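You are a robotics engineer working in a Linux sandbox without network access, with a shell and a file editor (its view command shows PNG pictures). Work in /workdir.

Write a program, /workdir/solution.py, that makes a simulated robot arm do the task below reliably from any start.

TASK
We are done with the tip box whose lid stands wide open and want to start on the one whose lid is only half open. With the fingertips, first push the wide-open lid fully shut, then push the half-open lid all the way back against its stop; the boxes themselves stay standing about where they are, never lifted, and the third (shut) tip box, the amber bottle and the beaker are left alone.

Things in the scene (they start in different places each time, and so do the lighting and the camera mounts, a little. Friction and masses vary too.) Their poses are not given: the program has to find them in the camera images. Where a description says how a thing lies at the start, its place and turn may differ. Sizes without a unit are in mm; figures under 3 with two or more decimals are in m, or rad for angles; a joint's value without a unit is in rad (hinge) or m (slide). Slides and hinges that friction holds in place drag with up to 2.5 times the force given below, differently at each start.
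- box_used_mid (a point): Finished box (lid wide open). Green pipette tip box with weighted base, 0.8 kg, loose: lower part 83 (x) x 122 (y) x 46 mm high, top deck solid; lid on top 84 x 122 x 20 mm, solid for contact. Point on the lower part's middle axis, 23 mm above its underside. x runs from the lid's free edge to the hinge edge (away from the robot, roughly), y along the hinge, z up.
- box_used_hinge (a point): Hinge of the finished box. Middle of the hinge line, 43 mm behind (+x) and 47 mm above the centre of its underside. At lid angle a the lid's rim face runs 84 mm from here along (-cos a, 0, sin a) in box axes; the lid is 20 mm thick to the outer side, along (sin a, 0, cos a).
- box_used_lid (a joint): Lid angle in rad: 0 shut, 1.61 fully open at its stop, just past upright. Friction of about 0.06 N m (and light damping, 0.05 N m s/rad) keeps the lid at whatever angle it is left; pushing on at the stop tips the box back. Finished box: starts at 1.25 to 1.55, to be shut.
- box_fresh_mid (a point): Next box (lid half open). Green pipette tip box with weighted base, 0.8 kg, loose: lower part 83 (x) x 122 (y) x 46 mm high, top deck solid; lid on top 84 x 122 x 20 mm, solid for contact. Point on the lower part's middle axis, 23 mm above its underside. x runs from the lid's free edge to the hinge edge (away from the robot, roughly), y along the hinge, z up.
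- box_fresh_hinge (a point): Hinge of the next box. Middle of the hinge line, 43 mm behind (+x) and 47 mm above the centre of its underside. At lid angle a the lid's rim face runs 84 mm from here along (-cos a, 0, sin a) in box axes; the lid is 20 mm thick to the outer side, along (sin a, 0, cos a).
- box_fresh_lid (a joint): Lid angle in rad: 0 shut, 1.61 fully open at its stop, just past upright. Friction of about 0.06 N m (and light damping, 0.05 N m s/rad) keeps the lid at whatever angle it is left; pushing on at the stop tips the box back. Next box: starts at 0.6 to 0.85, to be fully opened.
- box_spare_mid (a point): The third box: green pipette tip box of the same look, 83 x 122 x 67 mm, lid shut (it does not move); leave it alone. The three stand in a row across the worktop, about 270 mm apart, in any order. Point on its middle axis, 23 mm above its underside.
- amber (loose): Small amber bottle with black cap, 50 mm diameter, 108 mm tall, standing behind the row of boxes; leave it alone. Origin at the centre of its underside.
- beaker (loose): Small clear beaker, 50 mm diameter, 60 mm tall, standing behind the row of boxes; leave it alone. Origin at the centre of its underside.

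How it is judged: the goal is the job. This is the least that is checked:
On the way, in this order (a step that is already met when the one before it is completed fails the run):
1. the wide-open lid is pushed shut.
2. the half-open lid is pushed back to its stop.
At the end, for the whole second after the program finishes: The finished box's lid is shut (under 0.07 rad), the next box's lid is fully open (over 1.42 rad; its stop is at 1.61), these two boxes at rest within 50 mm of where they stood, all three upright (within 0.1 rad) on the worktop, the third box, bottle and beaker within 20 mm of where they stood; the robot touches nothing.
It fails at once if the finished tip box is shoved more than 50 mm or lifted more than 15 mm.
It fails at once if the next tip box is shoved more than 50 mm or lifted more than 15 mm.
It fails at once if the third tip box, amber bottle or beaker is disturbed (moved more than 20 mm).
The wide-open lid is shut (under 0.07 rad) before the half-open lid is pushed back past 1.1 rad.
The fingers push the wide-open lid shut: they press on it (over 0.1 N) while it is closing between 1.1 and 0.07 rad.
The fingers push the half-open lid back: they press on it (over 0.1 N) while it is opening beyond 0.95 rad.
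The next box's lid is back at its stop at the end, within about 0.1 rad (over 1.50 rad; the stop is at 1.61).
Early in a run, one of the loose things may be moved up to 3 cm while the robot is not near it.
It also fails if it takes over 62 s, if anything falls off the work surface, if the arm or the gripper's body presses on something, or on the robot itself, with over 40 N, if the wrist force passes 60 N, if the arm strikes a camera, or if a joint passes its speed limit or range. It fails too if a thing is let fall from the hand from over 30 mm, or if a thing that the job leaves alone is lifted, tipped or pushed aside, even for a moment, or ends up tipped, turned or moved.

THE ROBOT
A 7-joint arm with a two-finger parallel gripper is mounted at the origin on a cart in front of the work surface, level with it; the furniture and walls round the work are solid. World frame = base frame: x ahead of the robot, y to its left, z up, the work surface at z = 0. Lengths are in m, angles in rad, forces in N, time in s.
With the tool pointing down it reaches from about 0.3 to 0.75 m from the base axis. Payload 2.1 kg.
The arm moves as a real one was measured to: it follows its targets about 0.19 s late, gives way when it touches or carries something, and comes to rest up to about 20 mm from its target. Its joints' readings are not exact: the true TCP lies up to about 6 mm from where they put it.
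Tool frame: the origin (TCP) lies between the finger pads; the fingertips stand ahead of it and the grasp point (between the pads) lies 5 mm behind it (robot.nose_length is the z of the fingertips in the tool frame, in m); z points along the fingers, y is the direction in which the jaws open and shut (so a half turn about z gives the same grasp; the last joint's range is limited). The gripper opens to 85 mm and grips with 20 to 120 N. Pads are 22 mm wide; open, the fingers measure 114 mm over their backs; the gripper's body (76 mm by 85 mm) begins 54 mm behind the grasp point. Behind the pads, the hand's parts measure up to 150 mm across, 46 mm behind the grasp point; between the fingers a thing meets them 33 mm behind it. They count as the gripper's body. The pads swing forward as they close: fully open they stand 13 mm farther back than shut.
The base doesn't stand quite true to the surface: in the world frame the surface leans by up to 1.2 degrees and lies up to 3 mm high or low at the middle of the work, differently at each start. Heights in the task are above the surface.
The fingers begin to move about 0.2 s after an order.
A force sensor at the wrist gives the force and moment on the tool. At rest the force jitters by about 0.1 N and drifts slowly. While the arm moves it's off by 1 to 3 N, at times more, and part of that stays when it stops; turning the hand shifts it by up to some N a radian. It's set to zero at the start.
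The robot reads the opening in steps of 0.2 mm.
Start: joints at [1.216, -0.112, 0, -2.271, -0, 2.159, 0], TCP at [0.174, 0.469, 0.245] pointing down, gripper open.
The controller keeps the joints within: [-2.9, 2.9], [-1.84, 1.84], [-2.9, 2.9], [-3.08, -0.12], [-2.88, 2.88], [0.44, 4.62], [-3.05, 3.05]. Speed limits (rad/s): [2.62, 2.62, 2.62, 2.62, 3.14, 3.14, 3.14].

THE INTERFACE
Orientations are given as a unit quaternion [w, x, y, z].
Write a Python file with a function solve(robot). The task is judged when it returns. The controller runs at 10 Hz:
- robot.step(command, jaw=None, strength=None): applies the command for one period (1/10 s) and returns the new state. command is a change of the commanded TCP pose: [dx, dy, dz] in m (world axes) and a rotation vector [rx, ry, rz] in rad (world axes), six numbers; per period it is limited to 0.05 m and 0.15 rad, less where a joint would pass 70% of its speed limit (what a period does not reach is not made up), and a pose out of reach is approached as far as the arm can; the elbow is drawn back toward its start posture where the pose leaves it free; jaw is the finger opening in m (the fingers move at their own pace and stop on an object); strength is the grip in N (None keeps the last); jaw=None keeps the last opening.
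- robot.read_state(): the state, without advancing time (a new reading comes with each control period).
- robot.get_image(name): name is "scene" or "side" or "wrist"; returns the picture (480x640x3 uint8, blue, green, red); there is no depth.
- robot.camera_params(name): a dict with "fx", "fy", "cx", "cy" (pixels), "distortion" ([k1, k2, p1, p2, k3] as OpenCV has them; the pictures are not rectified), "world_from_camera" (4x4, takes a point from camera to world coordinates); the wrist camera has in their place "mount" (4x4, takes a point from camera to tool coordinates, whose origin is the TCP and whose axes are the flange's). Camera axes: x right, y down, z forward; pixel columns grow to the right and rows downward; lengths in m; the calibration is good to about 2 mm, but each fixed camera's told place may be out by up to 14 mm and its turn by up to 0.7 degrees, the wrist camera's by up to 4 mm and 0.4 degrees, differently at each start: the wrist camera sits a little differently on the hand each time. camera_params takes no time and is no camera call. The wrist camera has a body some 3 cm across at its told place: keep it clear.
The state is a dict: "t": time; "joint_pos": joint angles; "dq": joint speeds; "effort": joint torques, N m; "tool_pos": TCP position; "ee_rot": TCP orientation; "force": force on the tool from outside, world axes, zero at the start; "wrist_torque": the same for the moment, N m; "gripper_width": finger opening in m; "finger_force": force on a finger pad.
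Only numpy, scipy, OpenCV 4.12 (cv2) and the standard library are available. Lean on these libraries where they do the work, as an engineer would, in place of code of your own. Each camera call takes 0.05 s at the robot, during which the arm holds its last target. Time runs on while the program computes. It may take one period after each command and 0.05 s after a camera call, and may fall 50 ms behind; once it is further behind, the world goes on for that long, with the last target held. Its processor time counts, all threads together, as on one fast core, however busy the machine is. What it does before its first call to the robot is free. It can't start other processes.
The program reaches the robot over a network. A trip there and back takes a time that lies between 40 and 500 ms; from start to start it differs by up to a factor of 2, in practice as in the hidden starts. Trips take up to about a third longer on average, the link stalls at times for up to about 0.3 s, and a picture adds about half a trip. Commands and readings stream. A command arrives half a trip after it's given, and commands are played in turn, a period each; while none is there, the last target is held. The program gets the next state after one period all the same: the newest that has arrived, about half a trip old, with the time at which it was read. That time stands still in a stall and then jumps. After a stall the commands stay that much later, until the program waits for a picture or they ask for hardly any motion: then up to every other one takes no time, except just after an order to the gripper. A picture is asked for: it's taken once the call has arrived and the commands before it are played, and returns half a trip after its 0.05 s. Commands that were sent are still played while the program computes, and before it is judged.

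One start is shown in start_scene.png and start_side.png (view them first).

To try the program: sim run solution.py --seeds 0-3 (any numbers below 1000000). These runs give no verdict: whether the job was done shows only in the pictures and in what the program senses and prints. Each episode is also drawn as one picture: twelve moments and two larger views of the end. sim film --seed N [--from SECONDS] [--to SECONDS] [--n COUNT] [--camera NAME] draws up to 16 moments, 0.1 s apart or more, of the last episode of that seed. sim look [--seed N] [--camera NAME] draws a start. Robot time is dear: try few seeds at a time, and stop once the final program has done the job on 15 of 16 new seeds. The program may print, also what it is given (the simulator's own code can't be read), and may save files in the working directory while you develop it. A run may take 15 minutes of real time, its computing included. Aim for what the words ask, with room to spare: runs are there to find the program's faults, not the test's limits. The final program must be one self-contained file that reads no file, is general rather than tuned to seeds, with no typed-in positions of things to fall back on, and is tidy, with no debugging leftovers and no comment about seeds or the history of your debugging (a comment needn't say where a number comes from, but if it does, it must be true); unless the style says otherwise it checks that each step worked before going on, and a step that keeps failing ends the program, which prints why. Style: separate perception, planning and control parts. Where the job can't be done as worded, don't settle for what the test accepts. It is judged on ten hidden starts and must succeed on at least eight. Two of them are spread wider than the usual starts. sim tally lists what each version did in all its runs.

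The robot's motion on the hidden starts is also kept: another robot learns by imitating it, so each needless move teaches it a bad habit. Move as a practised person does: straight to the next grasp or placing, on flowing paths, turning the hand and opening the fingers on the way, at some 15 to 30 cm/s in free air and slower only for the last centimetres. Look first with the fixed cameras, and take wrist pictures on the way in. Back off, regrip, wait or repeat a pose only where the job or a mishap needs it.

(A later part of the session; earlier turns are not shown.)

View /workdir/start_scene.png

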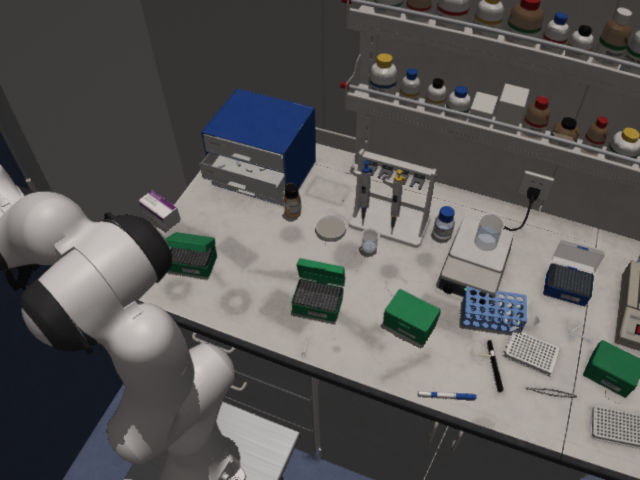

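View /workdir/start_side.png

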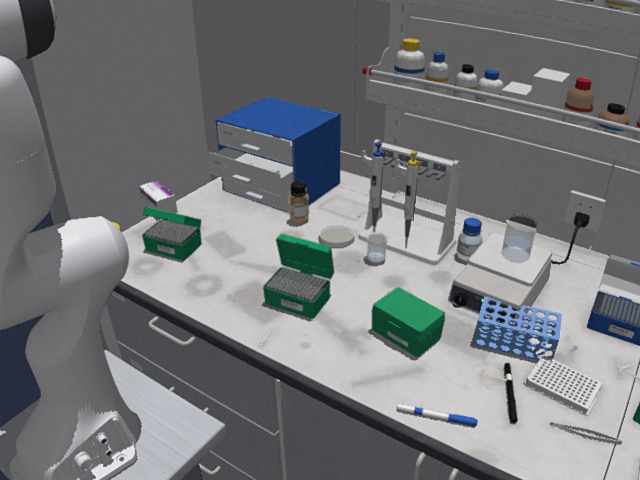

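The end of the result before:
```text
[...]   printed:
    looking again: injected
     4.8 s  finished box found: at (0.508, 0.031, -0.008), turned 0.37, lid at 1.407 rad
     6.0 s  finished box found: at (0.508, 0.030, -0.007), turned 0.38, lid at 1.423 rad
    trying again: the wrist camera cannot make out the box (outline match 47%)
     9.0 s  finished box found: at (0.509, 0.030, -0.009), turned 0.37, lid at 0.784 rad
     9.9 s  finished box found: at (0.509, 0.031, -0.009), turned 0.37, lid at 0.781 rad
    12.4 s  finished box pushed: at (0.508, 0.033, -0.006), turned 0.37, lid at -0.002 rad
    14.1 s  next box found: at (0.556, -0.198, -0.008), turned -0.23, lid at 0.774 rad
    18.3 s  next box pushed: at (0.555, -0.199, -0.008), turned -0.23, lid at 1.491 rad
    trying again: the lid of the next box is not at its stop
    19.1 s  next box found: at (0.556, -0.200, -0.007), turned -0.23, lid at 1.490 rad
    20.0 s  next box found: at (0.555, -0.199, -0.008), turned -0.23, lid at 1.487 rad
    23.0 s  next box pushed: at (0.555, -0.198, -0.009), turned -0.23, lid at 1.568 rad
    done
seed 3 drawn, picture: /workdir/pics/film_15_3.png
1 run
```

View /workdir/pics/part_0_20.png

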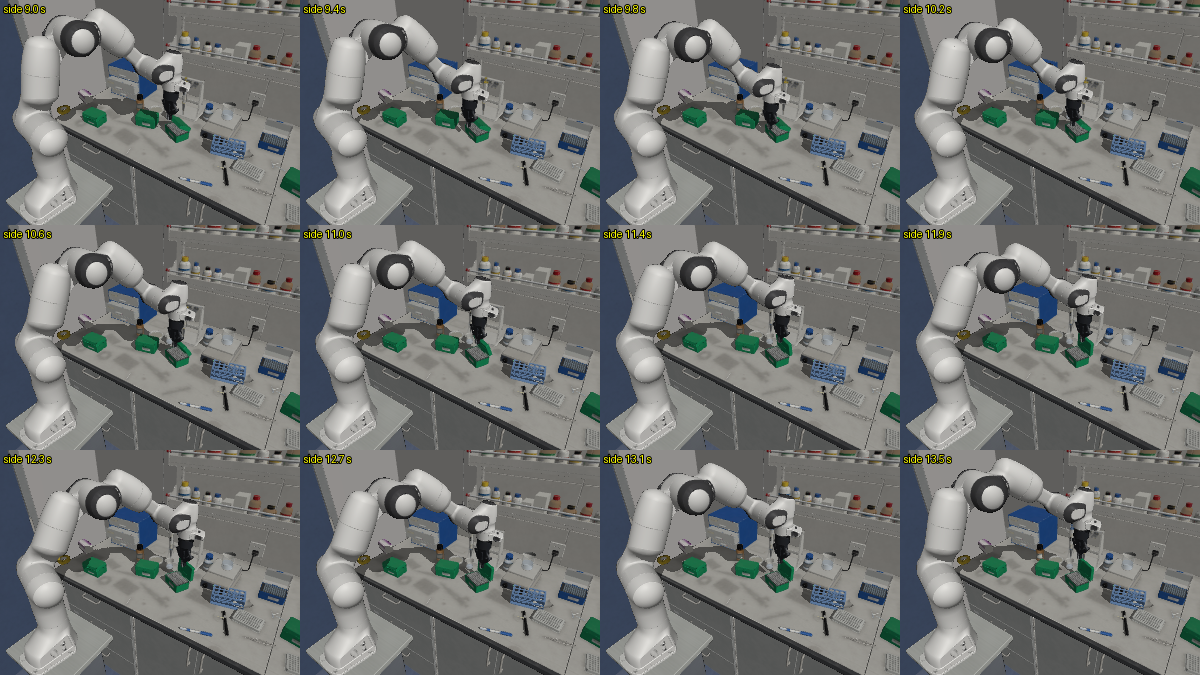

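```bash
cd /workdir; sim run solution.py --seeds 100-107
```

```text
seed 100: ran (15.91 s, 0.26 s of it while the program computed)
  peaks (forces smoothed over 0.04 s; joint_speed as a share of its limit): {'wrist_N': 13.63, 'joint_speed': 0.24}
  printed:
     4.0 s  finished box found: at (0.453, -0.264, -0.005), turned 0.14, lid at 1.569 rad
     7.0 s  finished box pushed: at (0.454, -0.261, -0.002), turned 0.15, lid at 0.010 rad
     9.8 s  next box found: at (0.551, 0.260, -0.004), turned 0.14, lid at 0.681 rad
    14.6 s  next box pushed: at (0.549, 0.259, -0.004), turned 0.14, lid at 1.599 rad
    done
seed 101: ran (15.16 s, 0.32 s of it while the program computed)
  peaks (forces smoothed over 0.04 s; joint_speed as a share of its limit): {'wrist_N': 12.57, 'joint_speed': 0.35}
  printed:
     4.3 s  finished box found: at (0.530, -0.290, -0.003), turned 0.36, lid at 1.257 rad
     7.2 s  finished box pushed: at (0.532, -0.291, -0.003), turned 0.36, lid at -0.009 rad
     9.2 s  next box found: at (0.536, 0.002, -0.008), turned -0.15, lid at 0.804 rad
    13.8 s  next box pushed: at (0.535, 0.002, -0.007), turned -0.16, lid at 1.592 rad
    done
seed 102: ran (13.13 s, 0.21 s of it while the program computed)
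  peaks (forces smoothed over 0.04 s; joint_speed as a share of its limit): {'wrist_N': 9.13, 'joint_speed': 0.35}
  printed:
     3.0 s  finished box found: at (0.591, 0.219, -0.007), turned 0.14, lid at 1.427 rad
     5.7 s  finished box pushed: at (0.592, 0.219, -0.006), turned 0.14, lid at 0.004 rad
     7.4 s  next box found: at (0.466, 0.104, -0.002), turned -0.06, lid at 0.774 rad
    11.8 s  next box pushed: at (0.464, 0.103, -0.004), turned -0.05, lid at 1.599 rad
    done
seed 103: ran (14.76 s, 0.21 s of it while the program computed)
  peaks (forces smoothed over 0.04 s; joint_speed as a share of its limit): {'wrist_N': 14.07, 'joint_speed': 0.2}
  printed:
     3.6 s  finished box found: at (0.516, -0.076, -0.008), turned -0.43, lid at 1.321 rad
     6.3 s  finished box pushed: at (0.516, -0.074, -0.007), turned -0.43, lid at -0.002 rad
     8.7 s  next box found: at (0.534, 0.312, -0.005), turned -0.21, lid at 0.693 rad
    13.4 s  next box pushed: at (0.534, 0.313, -0.008), turned -0.21, lid at 1.587 rad
    done
seed 104: ran (14.14 s, 0.19 s of it while the program computed)
  peaks (forces smoothed over 0.04 s; joint_speed as a share of its limit): {'wrist_N': 10.68, 'joint_speed': 0.38}
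  printed:
     3.1 s  finished box found: at (0.597, 0.252, -0.001), turned -0.44, lid at 1.319 rad
     5.8 s  finished box pushed: at (0.597, 0.251, -0.000), turned -0.44, lid at 0.004 rad
     8.3 s  next box found: at (0.561, -0.177, -0.004), turned 0.40, lid at 0.733 rad
    12.8 s  next box pushed: at (0.560, -0.179, -0.006), turned 0.40, lid at 1.606 rad
    done
seed 105: ran (14.82 s, 0.32 s of it while the program computed)
  peaks (forces smoothed over 0.04 s; joint_speed as a share of its limit): {'wrist_N': 11.82, 'joint_speed': 0.35}
  printed:
     2.9 s  finished box found: at (0.506, 0.217, -0.002), turned -0.17, lid at 1.419 rad
     5.7 s  finished box pushed: at (0.505, 0.219, 0.001), turned -0.16, lid at -0.003 rad
     8.1 s  next box found: at (0.587, -0.165, -0.002), turned 0.40, lid at 0.682 rad
    13.5 s  next box pushed: at (0.586, -0.163, 0.000), turned 0.40, lid at 1.600 rad
    done
seed 106: ran (15.62 s, 0.26 s of it while the program computed)
  peaks (forces smoothed over 0.04 s; joint_speed as a share of its limit): {'wrist_N': 17.88, 'joint_speed': 0.23}
  printed:
     2.8 s  finished box found: at (0.483, 0.210, -0.002), turned 0.02, lid at 1.249 rad
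     5.9 s  finished box pushed: at (0.484, 0.210, -0.001), turned 0.03, lid at -0.003 rad
     9.0 s  next box found: at (0.427, -0.335, -0.009), turned 0.28, lid at 0.635 rad
    14.3 s  next box pushed: at (0.427, -0.335, -0.010), turned 0.28, lid at 1.592 rad
    done
seed 107: ran (14.14 s, 0.22 s of it while the program computed)
  peaks (forces smoothed over 0.04 s; joint_speed as a share of its limit): {'wrist_N': 11.25, 'joint_speed': 0.22}
  printed:
     2.4 s  finished box found: at (0.459, 0.326, -0.007), turned 0.22, lid at 1.446 rad
     5.3 s  finished box pushed: at (0.460, 0.327, -0.007), turned 0.21, lid at 0.005 rad
     8.0 s  next box found: at (0.497, -0.155, -0.002), turned 0.28, lid at 0.659 rad
    12.8 s  next box pushed: at (0.497, -0.157, -0.003), turned 0.27, lid at 1.596 rad
    done
seed 100 drawn, picture: /workdir/pics/film_23_100.png
seed 101 drawn, picture: /workdir/pics/film_23_101.png
seed 102 drawn, picture: /workdir/pics/film_23_102.png
seed 103 drawn, picture: /workdir/pics/film_23_103.png
seed 104 drawn, picture: /workdir/pics/film_23_104.png
seed 105 drawn, picture: /workdir/pics/film_23_105.png
seed 106 drawn, picture: /workdir/pics/film_23_106.png
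seed 107 drawn, picture: /workdir/pics/film_23_107.png
8 run
```

```bash
cd /workdir; cat > dev/ends.py <<'E'
import cv2,numpy as np,glob,sys,subprocess
T=[]
for s in range(int(sys.argv[1]),int(sys.argv[2])+1):
    f=cv2.imread(sorted(glob.glob(f'pics/film_*_{s}.png'))[-1]);e=cv2.resize(f[675:,600:],(640,480))
    a=cv2.imread(subprocess.check_output(['sim','look','--seed',str(s),'--camera','side']).split()[-1].decode())
    T.append(cv2.resize(np.hstack([a[150:400,90:520],e[150:400,90:520]]),None,fx=1.3,fy=1.3))
cv2.imwrite('m1.png',np.vstack([np.hstack(T[i:i+2]) for i in range(0,len(T),2)]))
E
python3 dev/ends.py 100 107
```

View /workdir/m1.png

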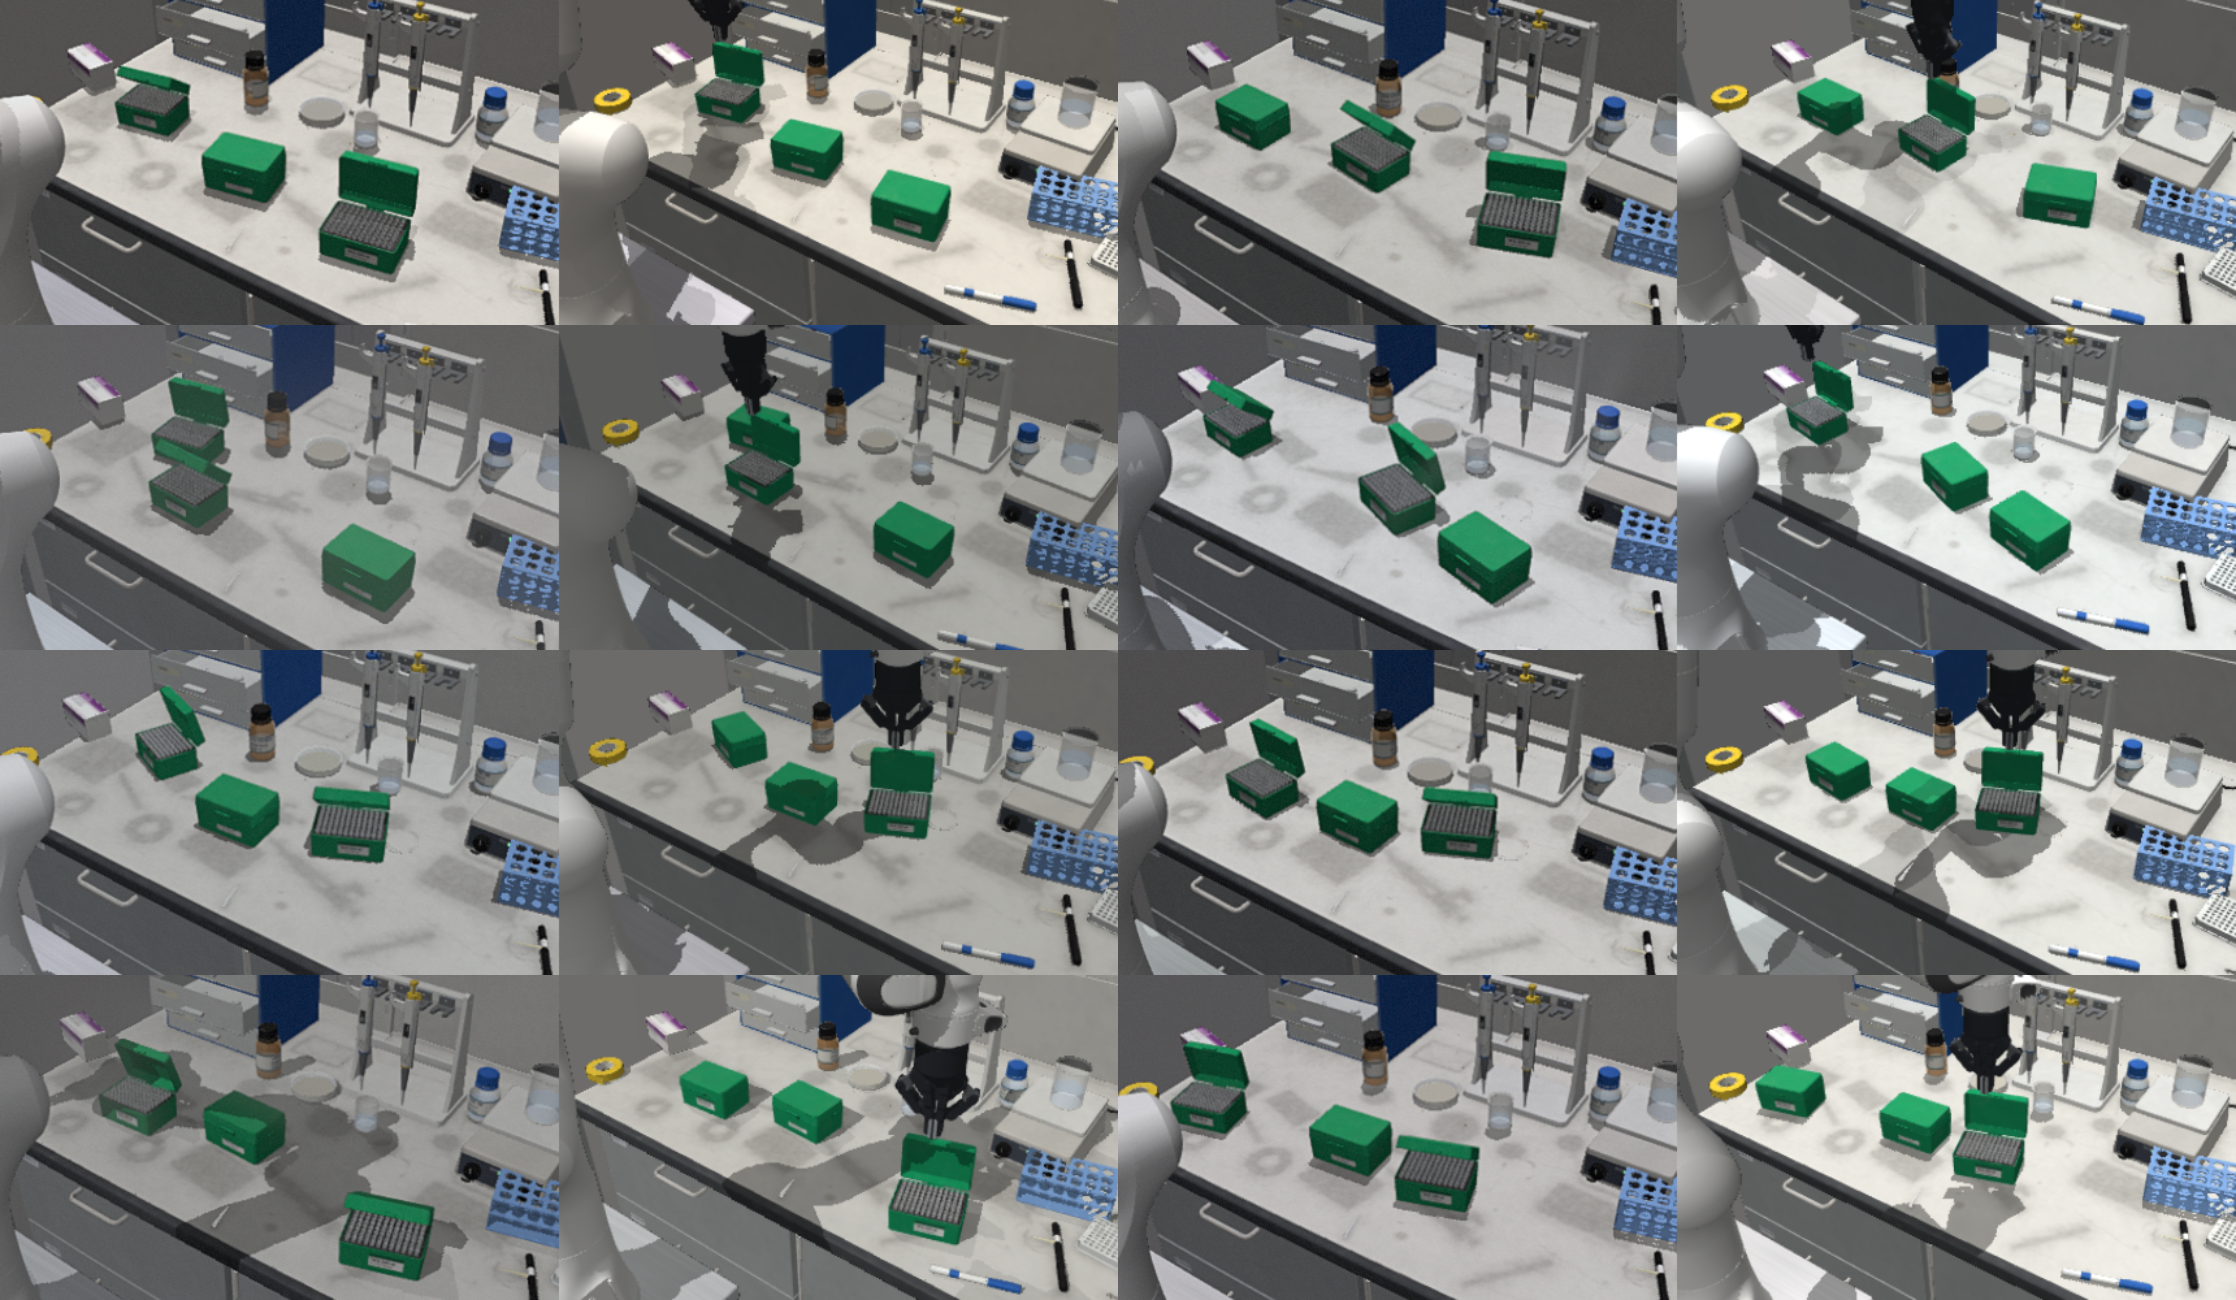

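```bash
cd /workdir; sim run solution.py --seeds 108-115 | grep -v drawn; python3 dev/ends.py 108 115; sim tally
```

View /workdir/m1.png

```text
seed 108: ran (17.32 s, 0.25 s of it while the program computed)
  peaks (forces smoothed over 0.04 s; joint_speed as a share of its limit): {'wrist_N': 12.82, 'joint_speed': 0.26}
  printed:
     4.6 s  finished box found: at (0.447, -0.378, -0.009), turned -0.13, lid at 1.284 rad
     7.3 s  finished box pushed: at (0.448, -0.376, -0.009), turned -0.13, lid at -0.007 rad
    11.0 s  next box found: at (0.546, 0.311, 0.001), turned -0.35, lid at 0.653 rad
    16.0 s  next box pushed: at (0.546, 0.310, 0.001), turned -0.35, lid at 1.588 rad
    done
seed 109: ran (15.68 s, 0.26 s of it while the program computed)
  peaks (forces smoothed over 0.04 s; joint_speed as a share of its limit): {'wrist_N': 13.59, 'joint_speed': 0.23}
  printed:
     4.2 s  finished box found: at (0.504, -0.257, 0.002), turned -0.32, lid at 1.471 rad
     7.1 s  finished box pushed: at (0.505, -0.257, 0.003), turned -0.32, lid at -0.006 rad
     9.8 s  next box found: at (0.507, 0.188, -0.008), turned 0.19, lid at 0.799 rad
    14.4 s  next box pushed: at (0.506, 0.188, -0.006), turned 0.20, lid at 1.590 rad
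    done
seed 110: ran (15.61 s, 0.2 s of it while the program computed)
  peaks (forces smoothed over 0.04 s; joint_speed as a share of its limit): {'wrist_N': 13.77, 'joint_speed': 0.25}
  printed:
     4.1 s  finished box found: at (0.426, -0.295, -0.006), turned -0.21, lid at 1.439 rad
     7.0 s  finished box pushed: at (0.428, -0.295, -0.006), turned -0.21, lid at 0.002 rad
     9.6 s  next box found: at (0.468, 0.157, -0.004), turned 0.22, lid at 0.708 rad
    14.3 s  next box pushed: at (0.467, 0.159, -0.005), turned 0.22, lid at 1.591 rad
    done
seed 111: ran (14.07 s, 0.21 s of it while the program computed)
  peaks (forces smoothed over 0.04 s; joint_speed as a share of its limit): {'wrist_N': 12.89, 'joint_speed': 0.22}
  printed:
     3.2 s  finished box found: at (0.562, 0.149, -0.004), turned 0.02, lid at 1.360 rad
     6.1 s  finished box pushed: at (0.562, 0.151, -0.003), turned 0.03, lid at 0.006 rad
     7.7 s  next box found: at (0.481, -0.033, -0.001), turned -0.21, lid at 0.620 rad
    12.7 s  next box pushed: at (0.480, -0.035, 0.000), turned -0.21, lid at 1.595 rad
    done
seed 112: ran (14.12 s, 0.21 s of it while the program computed)
  peaks (forces smoothed over 0.04 s; joint_speed as a share of its limit): {'wrist_N': 15.7, 'joint_speed': 0.28}
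  printed:
     3.3 s  finished box found: at (0.431, -0.046, -0.010), turned 0.05, lid at 1.343 rad
     6.1 s  finished box pushed: at (0.431, -0.044, -0.007), turned 0.05, lid at -0.011 rad
     7.7 s  next box found: at (0.599, -0.159, -0.009), turned 0.20, lid at 0.626 rad
    12.8 s  next box pushed: at (0.598, -0.160, -0.006), turned 0.20, lid at 1.590 rad
    done
seed 113: ran (13.87 s, 0.2 s of it while the program computed)
  peaks (forces smoothed over 0.04 s; joint_speed as a share of its limit): {'wrist_N': 10.94, 'joint_speed': 0.22}
  printed:
     2.6 s  finished box found: at (0.522, 0.296, 0.000), turned 0.05, lid at 1.351 rad
     5.2 s  finished box pushed: at (0.523, 0.296, 0.001), turned 0.05, lid at 0.003 rad
     7.8 s  next box found: at (0.460, -0.165, -0.001), turned 0.10, lid at 0.646 rad
    12.6 s  next box pushed: at (0.459, -0.166, -0.002), turned 0.10, lid at 1.594 rad
    done
seed 114: ran (14.42 s, 0.25 s of it while the program computed)
  peaks (forces smoothed over 0.04 s; joint_speed as a share of its limit): {'wrist_N': 13.88, 'joint_speed': 0.34}
  printed:
     3.5 s  finished box found: at (0.505, -0.108, -0.008), turned 0.09, lid at 1.344 rad
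     6.3 s  finished box pushed: at (0.506, -0.107, -0.007), turned 0.10, lid at -0.003 rad
     8.5 s  next box found: at (0.574, 0.205, -0.007), turned -0.41, lid at 0.833 rad
    13.1 s  next box pushed: at (0.574, 0.208, -0.010), turned -0.41, lid at 1.593 rad
    done
seed 115: ran (14.57 s, 0.21 s of it while the program computed)
  peaks (forces smoothed over 0.04 s; joint_speed as a share of its limit): {'wrist_N': 9.84, 'joint_speed': 0.25}
  printed:
     3.4 s  finished box found: at (0.530, 0.061, -0.010), turned 0.17, lid at 1.465 rad
     6.2 s  finished box pushed: at (0.531, 0.062, -0.010), turned 0.17, lid at 0.015 rad
     8.2 s  next box found: at (0.594, -0.197, -0.004), turned 0.37, lid at 0.667 rad
    13.2 s  next box pushed: at (0.593, -0.198, -0.003), turned 0.37, lid at 1.602 rad
    done
8 run
version 1, dev/probe.py: 1 runs, on seeds 1; peak wrist force 1 N, highest fall 0 mm, largest shift of a thing to be left alone 0 mm
version 2, dev/logged.py: 2 runs, on seeds 1-2; peak wrist force 16 N, highest fall 0 mm, largest shift of a thing to be left alone 2 mm
version 3, dev/logged.py: 4 runs, on seeds 24,28,33,80; peak wrist force 14 N, highest fall 0 mm, largest shift of a thing to be left alone 0 mm
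version 4, dev/logged.py: 4 runs, on seeds 15,59,66,87; peak wrist force 12 N, highest fall 0 mm, largest shift of a thing to be left alone 1 mm
version 5, dev/logged.py: 3 runs, on seeds 15,20,59; peak wrist force 13 N, highest fall 0 mm, largest shift of a thing to be left alone 0 mm
version 6, dev/faults.py: 1 runs, on seeds 3; peak wrist force 15 N, highest fall 0 mm, largest shift of a thing to be left alone 0 mm
version 7, solution.py as it stands: 16 runs, on seeds 100-115; peak wrist force 18 N, highest fall 0 mm, largest shift of a thing to be left alone 0 mm
```

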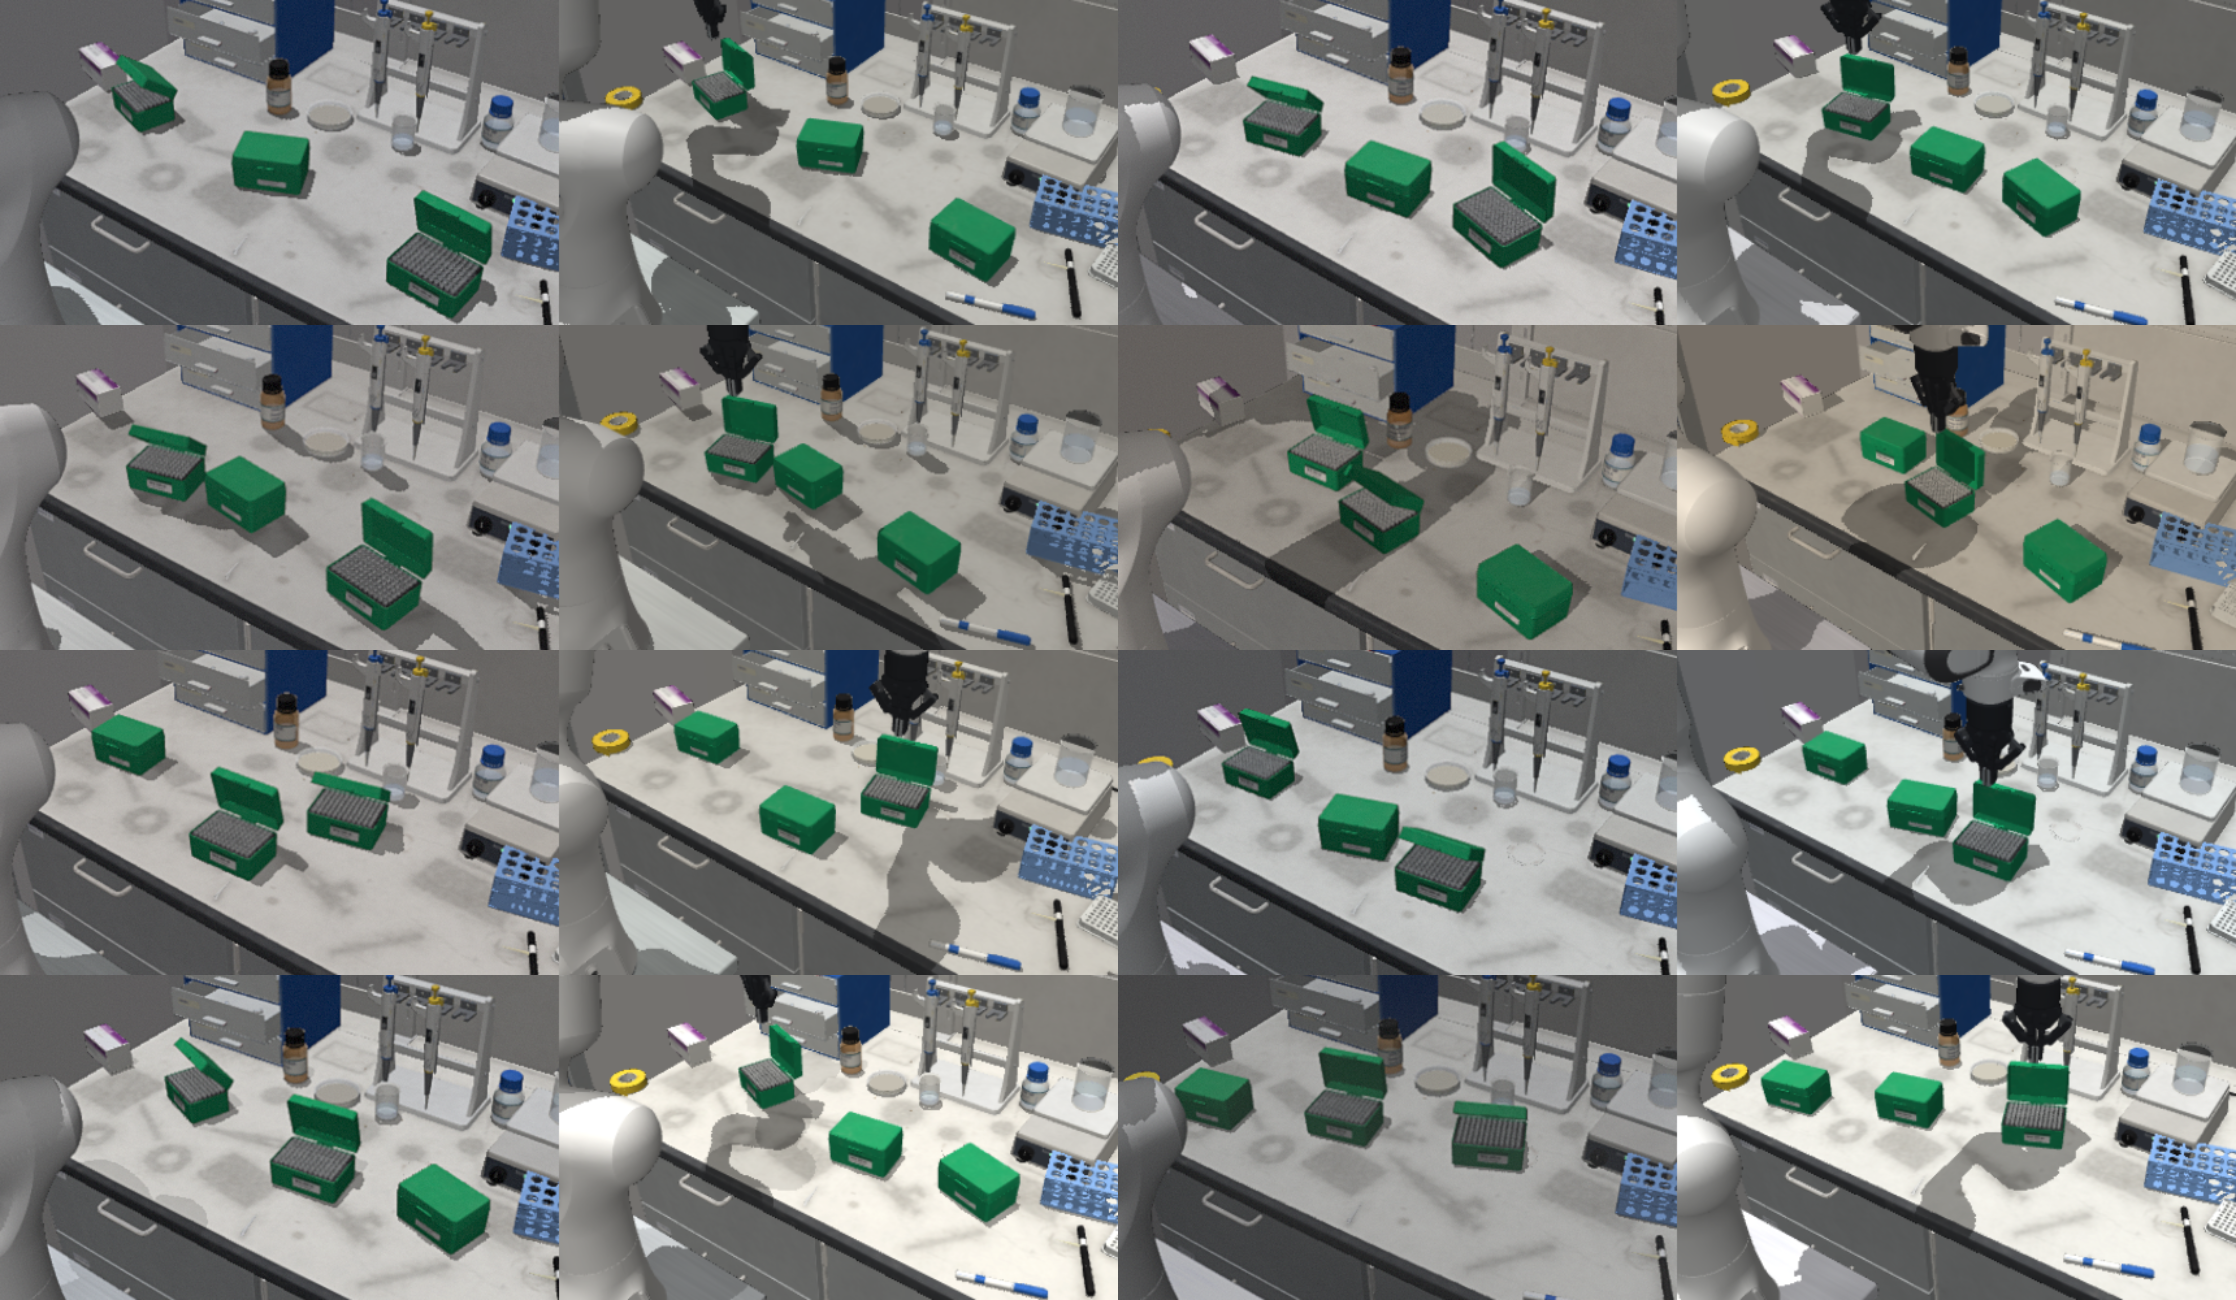

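```bash
cd /workdir; cat > dev/t8.py <<'E'
import pickle,cv2,numpy as np
T=[]
for f in('92223818','92223866','92228982','92229019','92228996','92228984'):
    D=pickle.load(open(f'data/run_{f}.pkl','rb'));S=[e[1] for e in D['img'] if e[0]=='side']
    g=[cv2.cvtColor(i,cv2.COLOR_BGR2GRAY).astype(np.float32) for i in(S[0],S[-1])];g=[x/np.median(x[250:350,200:450])*160 for x in g]
    im=np.clip(np.dstack([g[0],g[0],g[1]]),0,255).astype(np.uint8)
    T.append(cv2.resize(im[160:380,110:480],None,fx=2.6,fy=2.6,interpolation=cv2.INTER_CUBIC))
cv2.imwrite('m1.png',np.vstack([np.hstack(T[i:i+2]) for i in(0,2,4)]))
E
python3 dev/t8.py
```

View /workdir/m1.png

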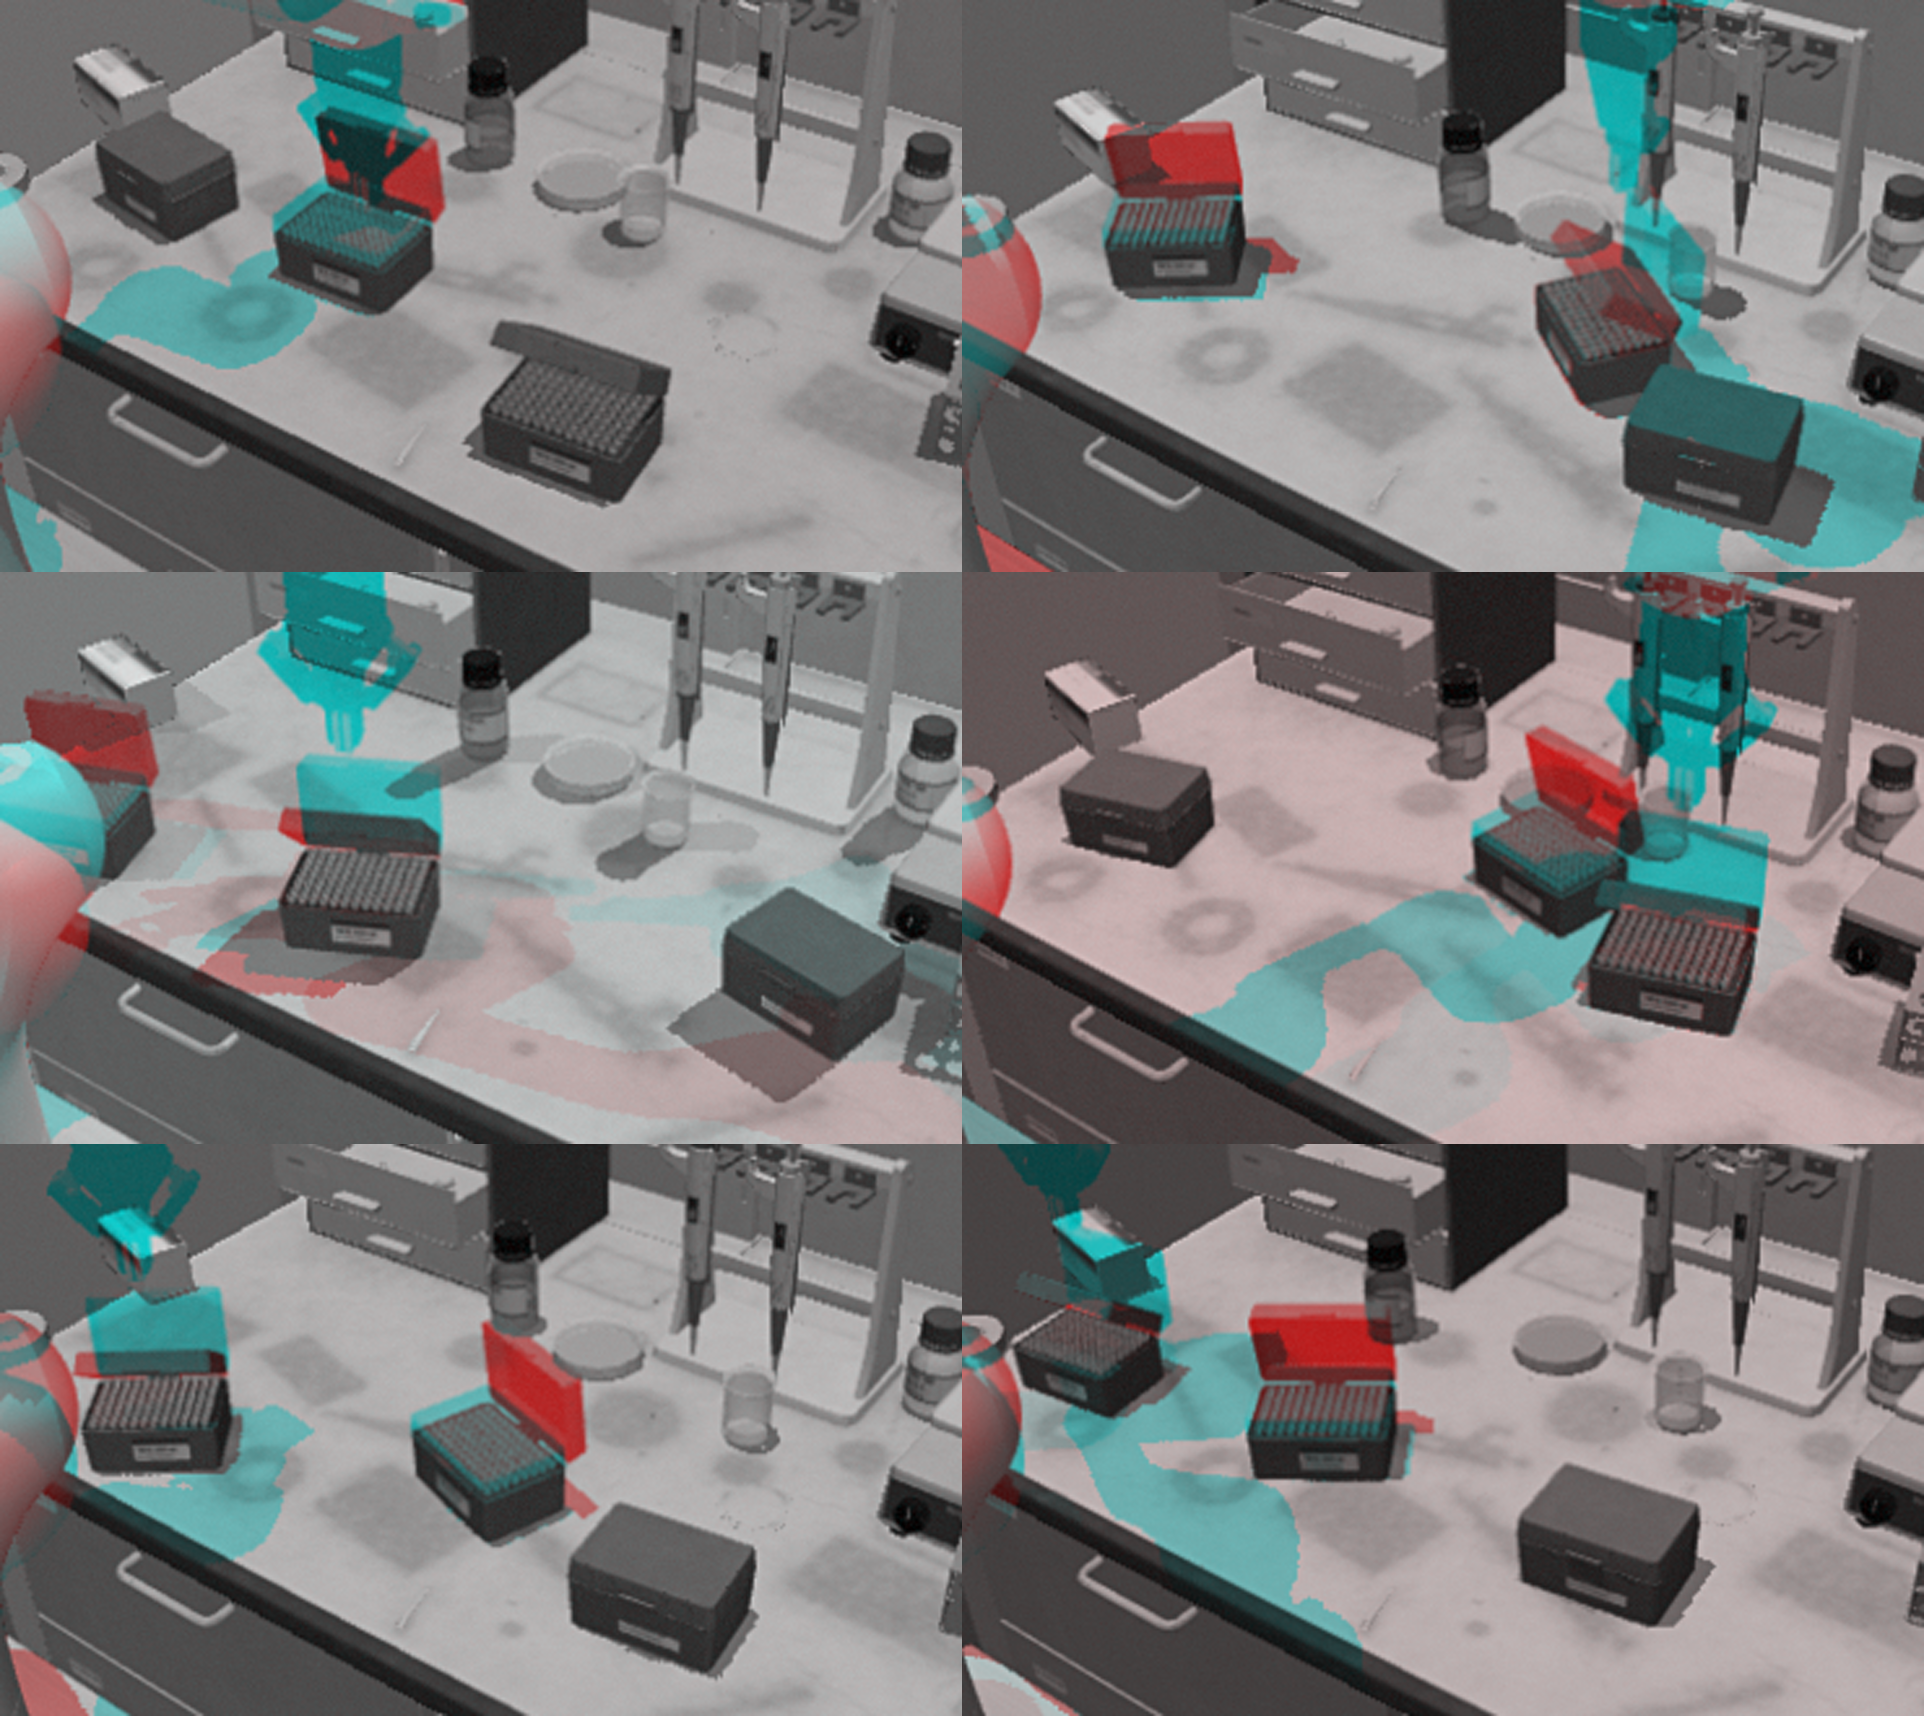

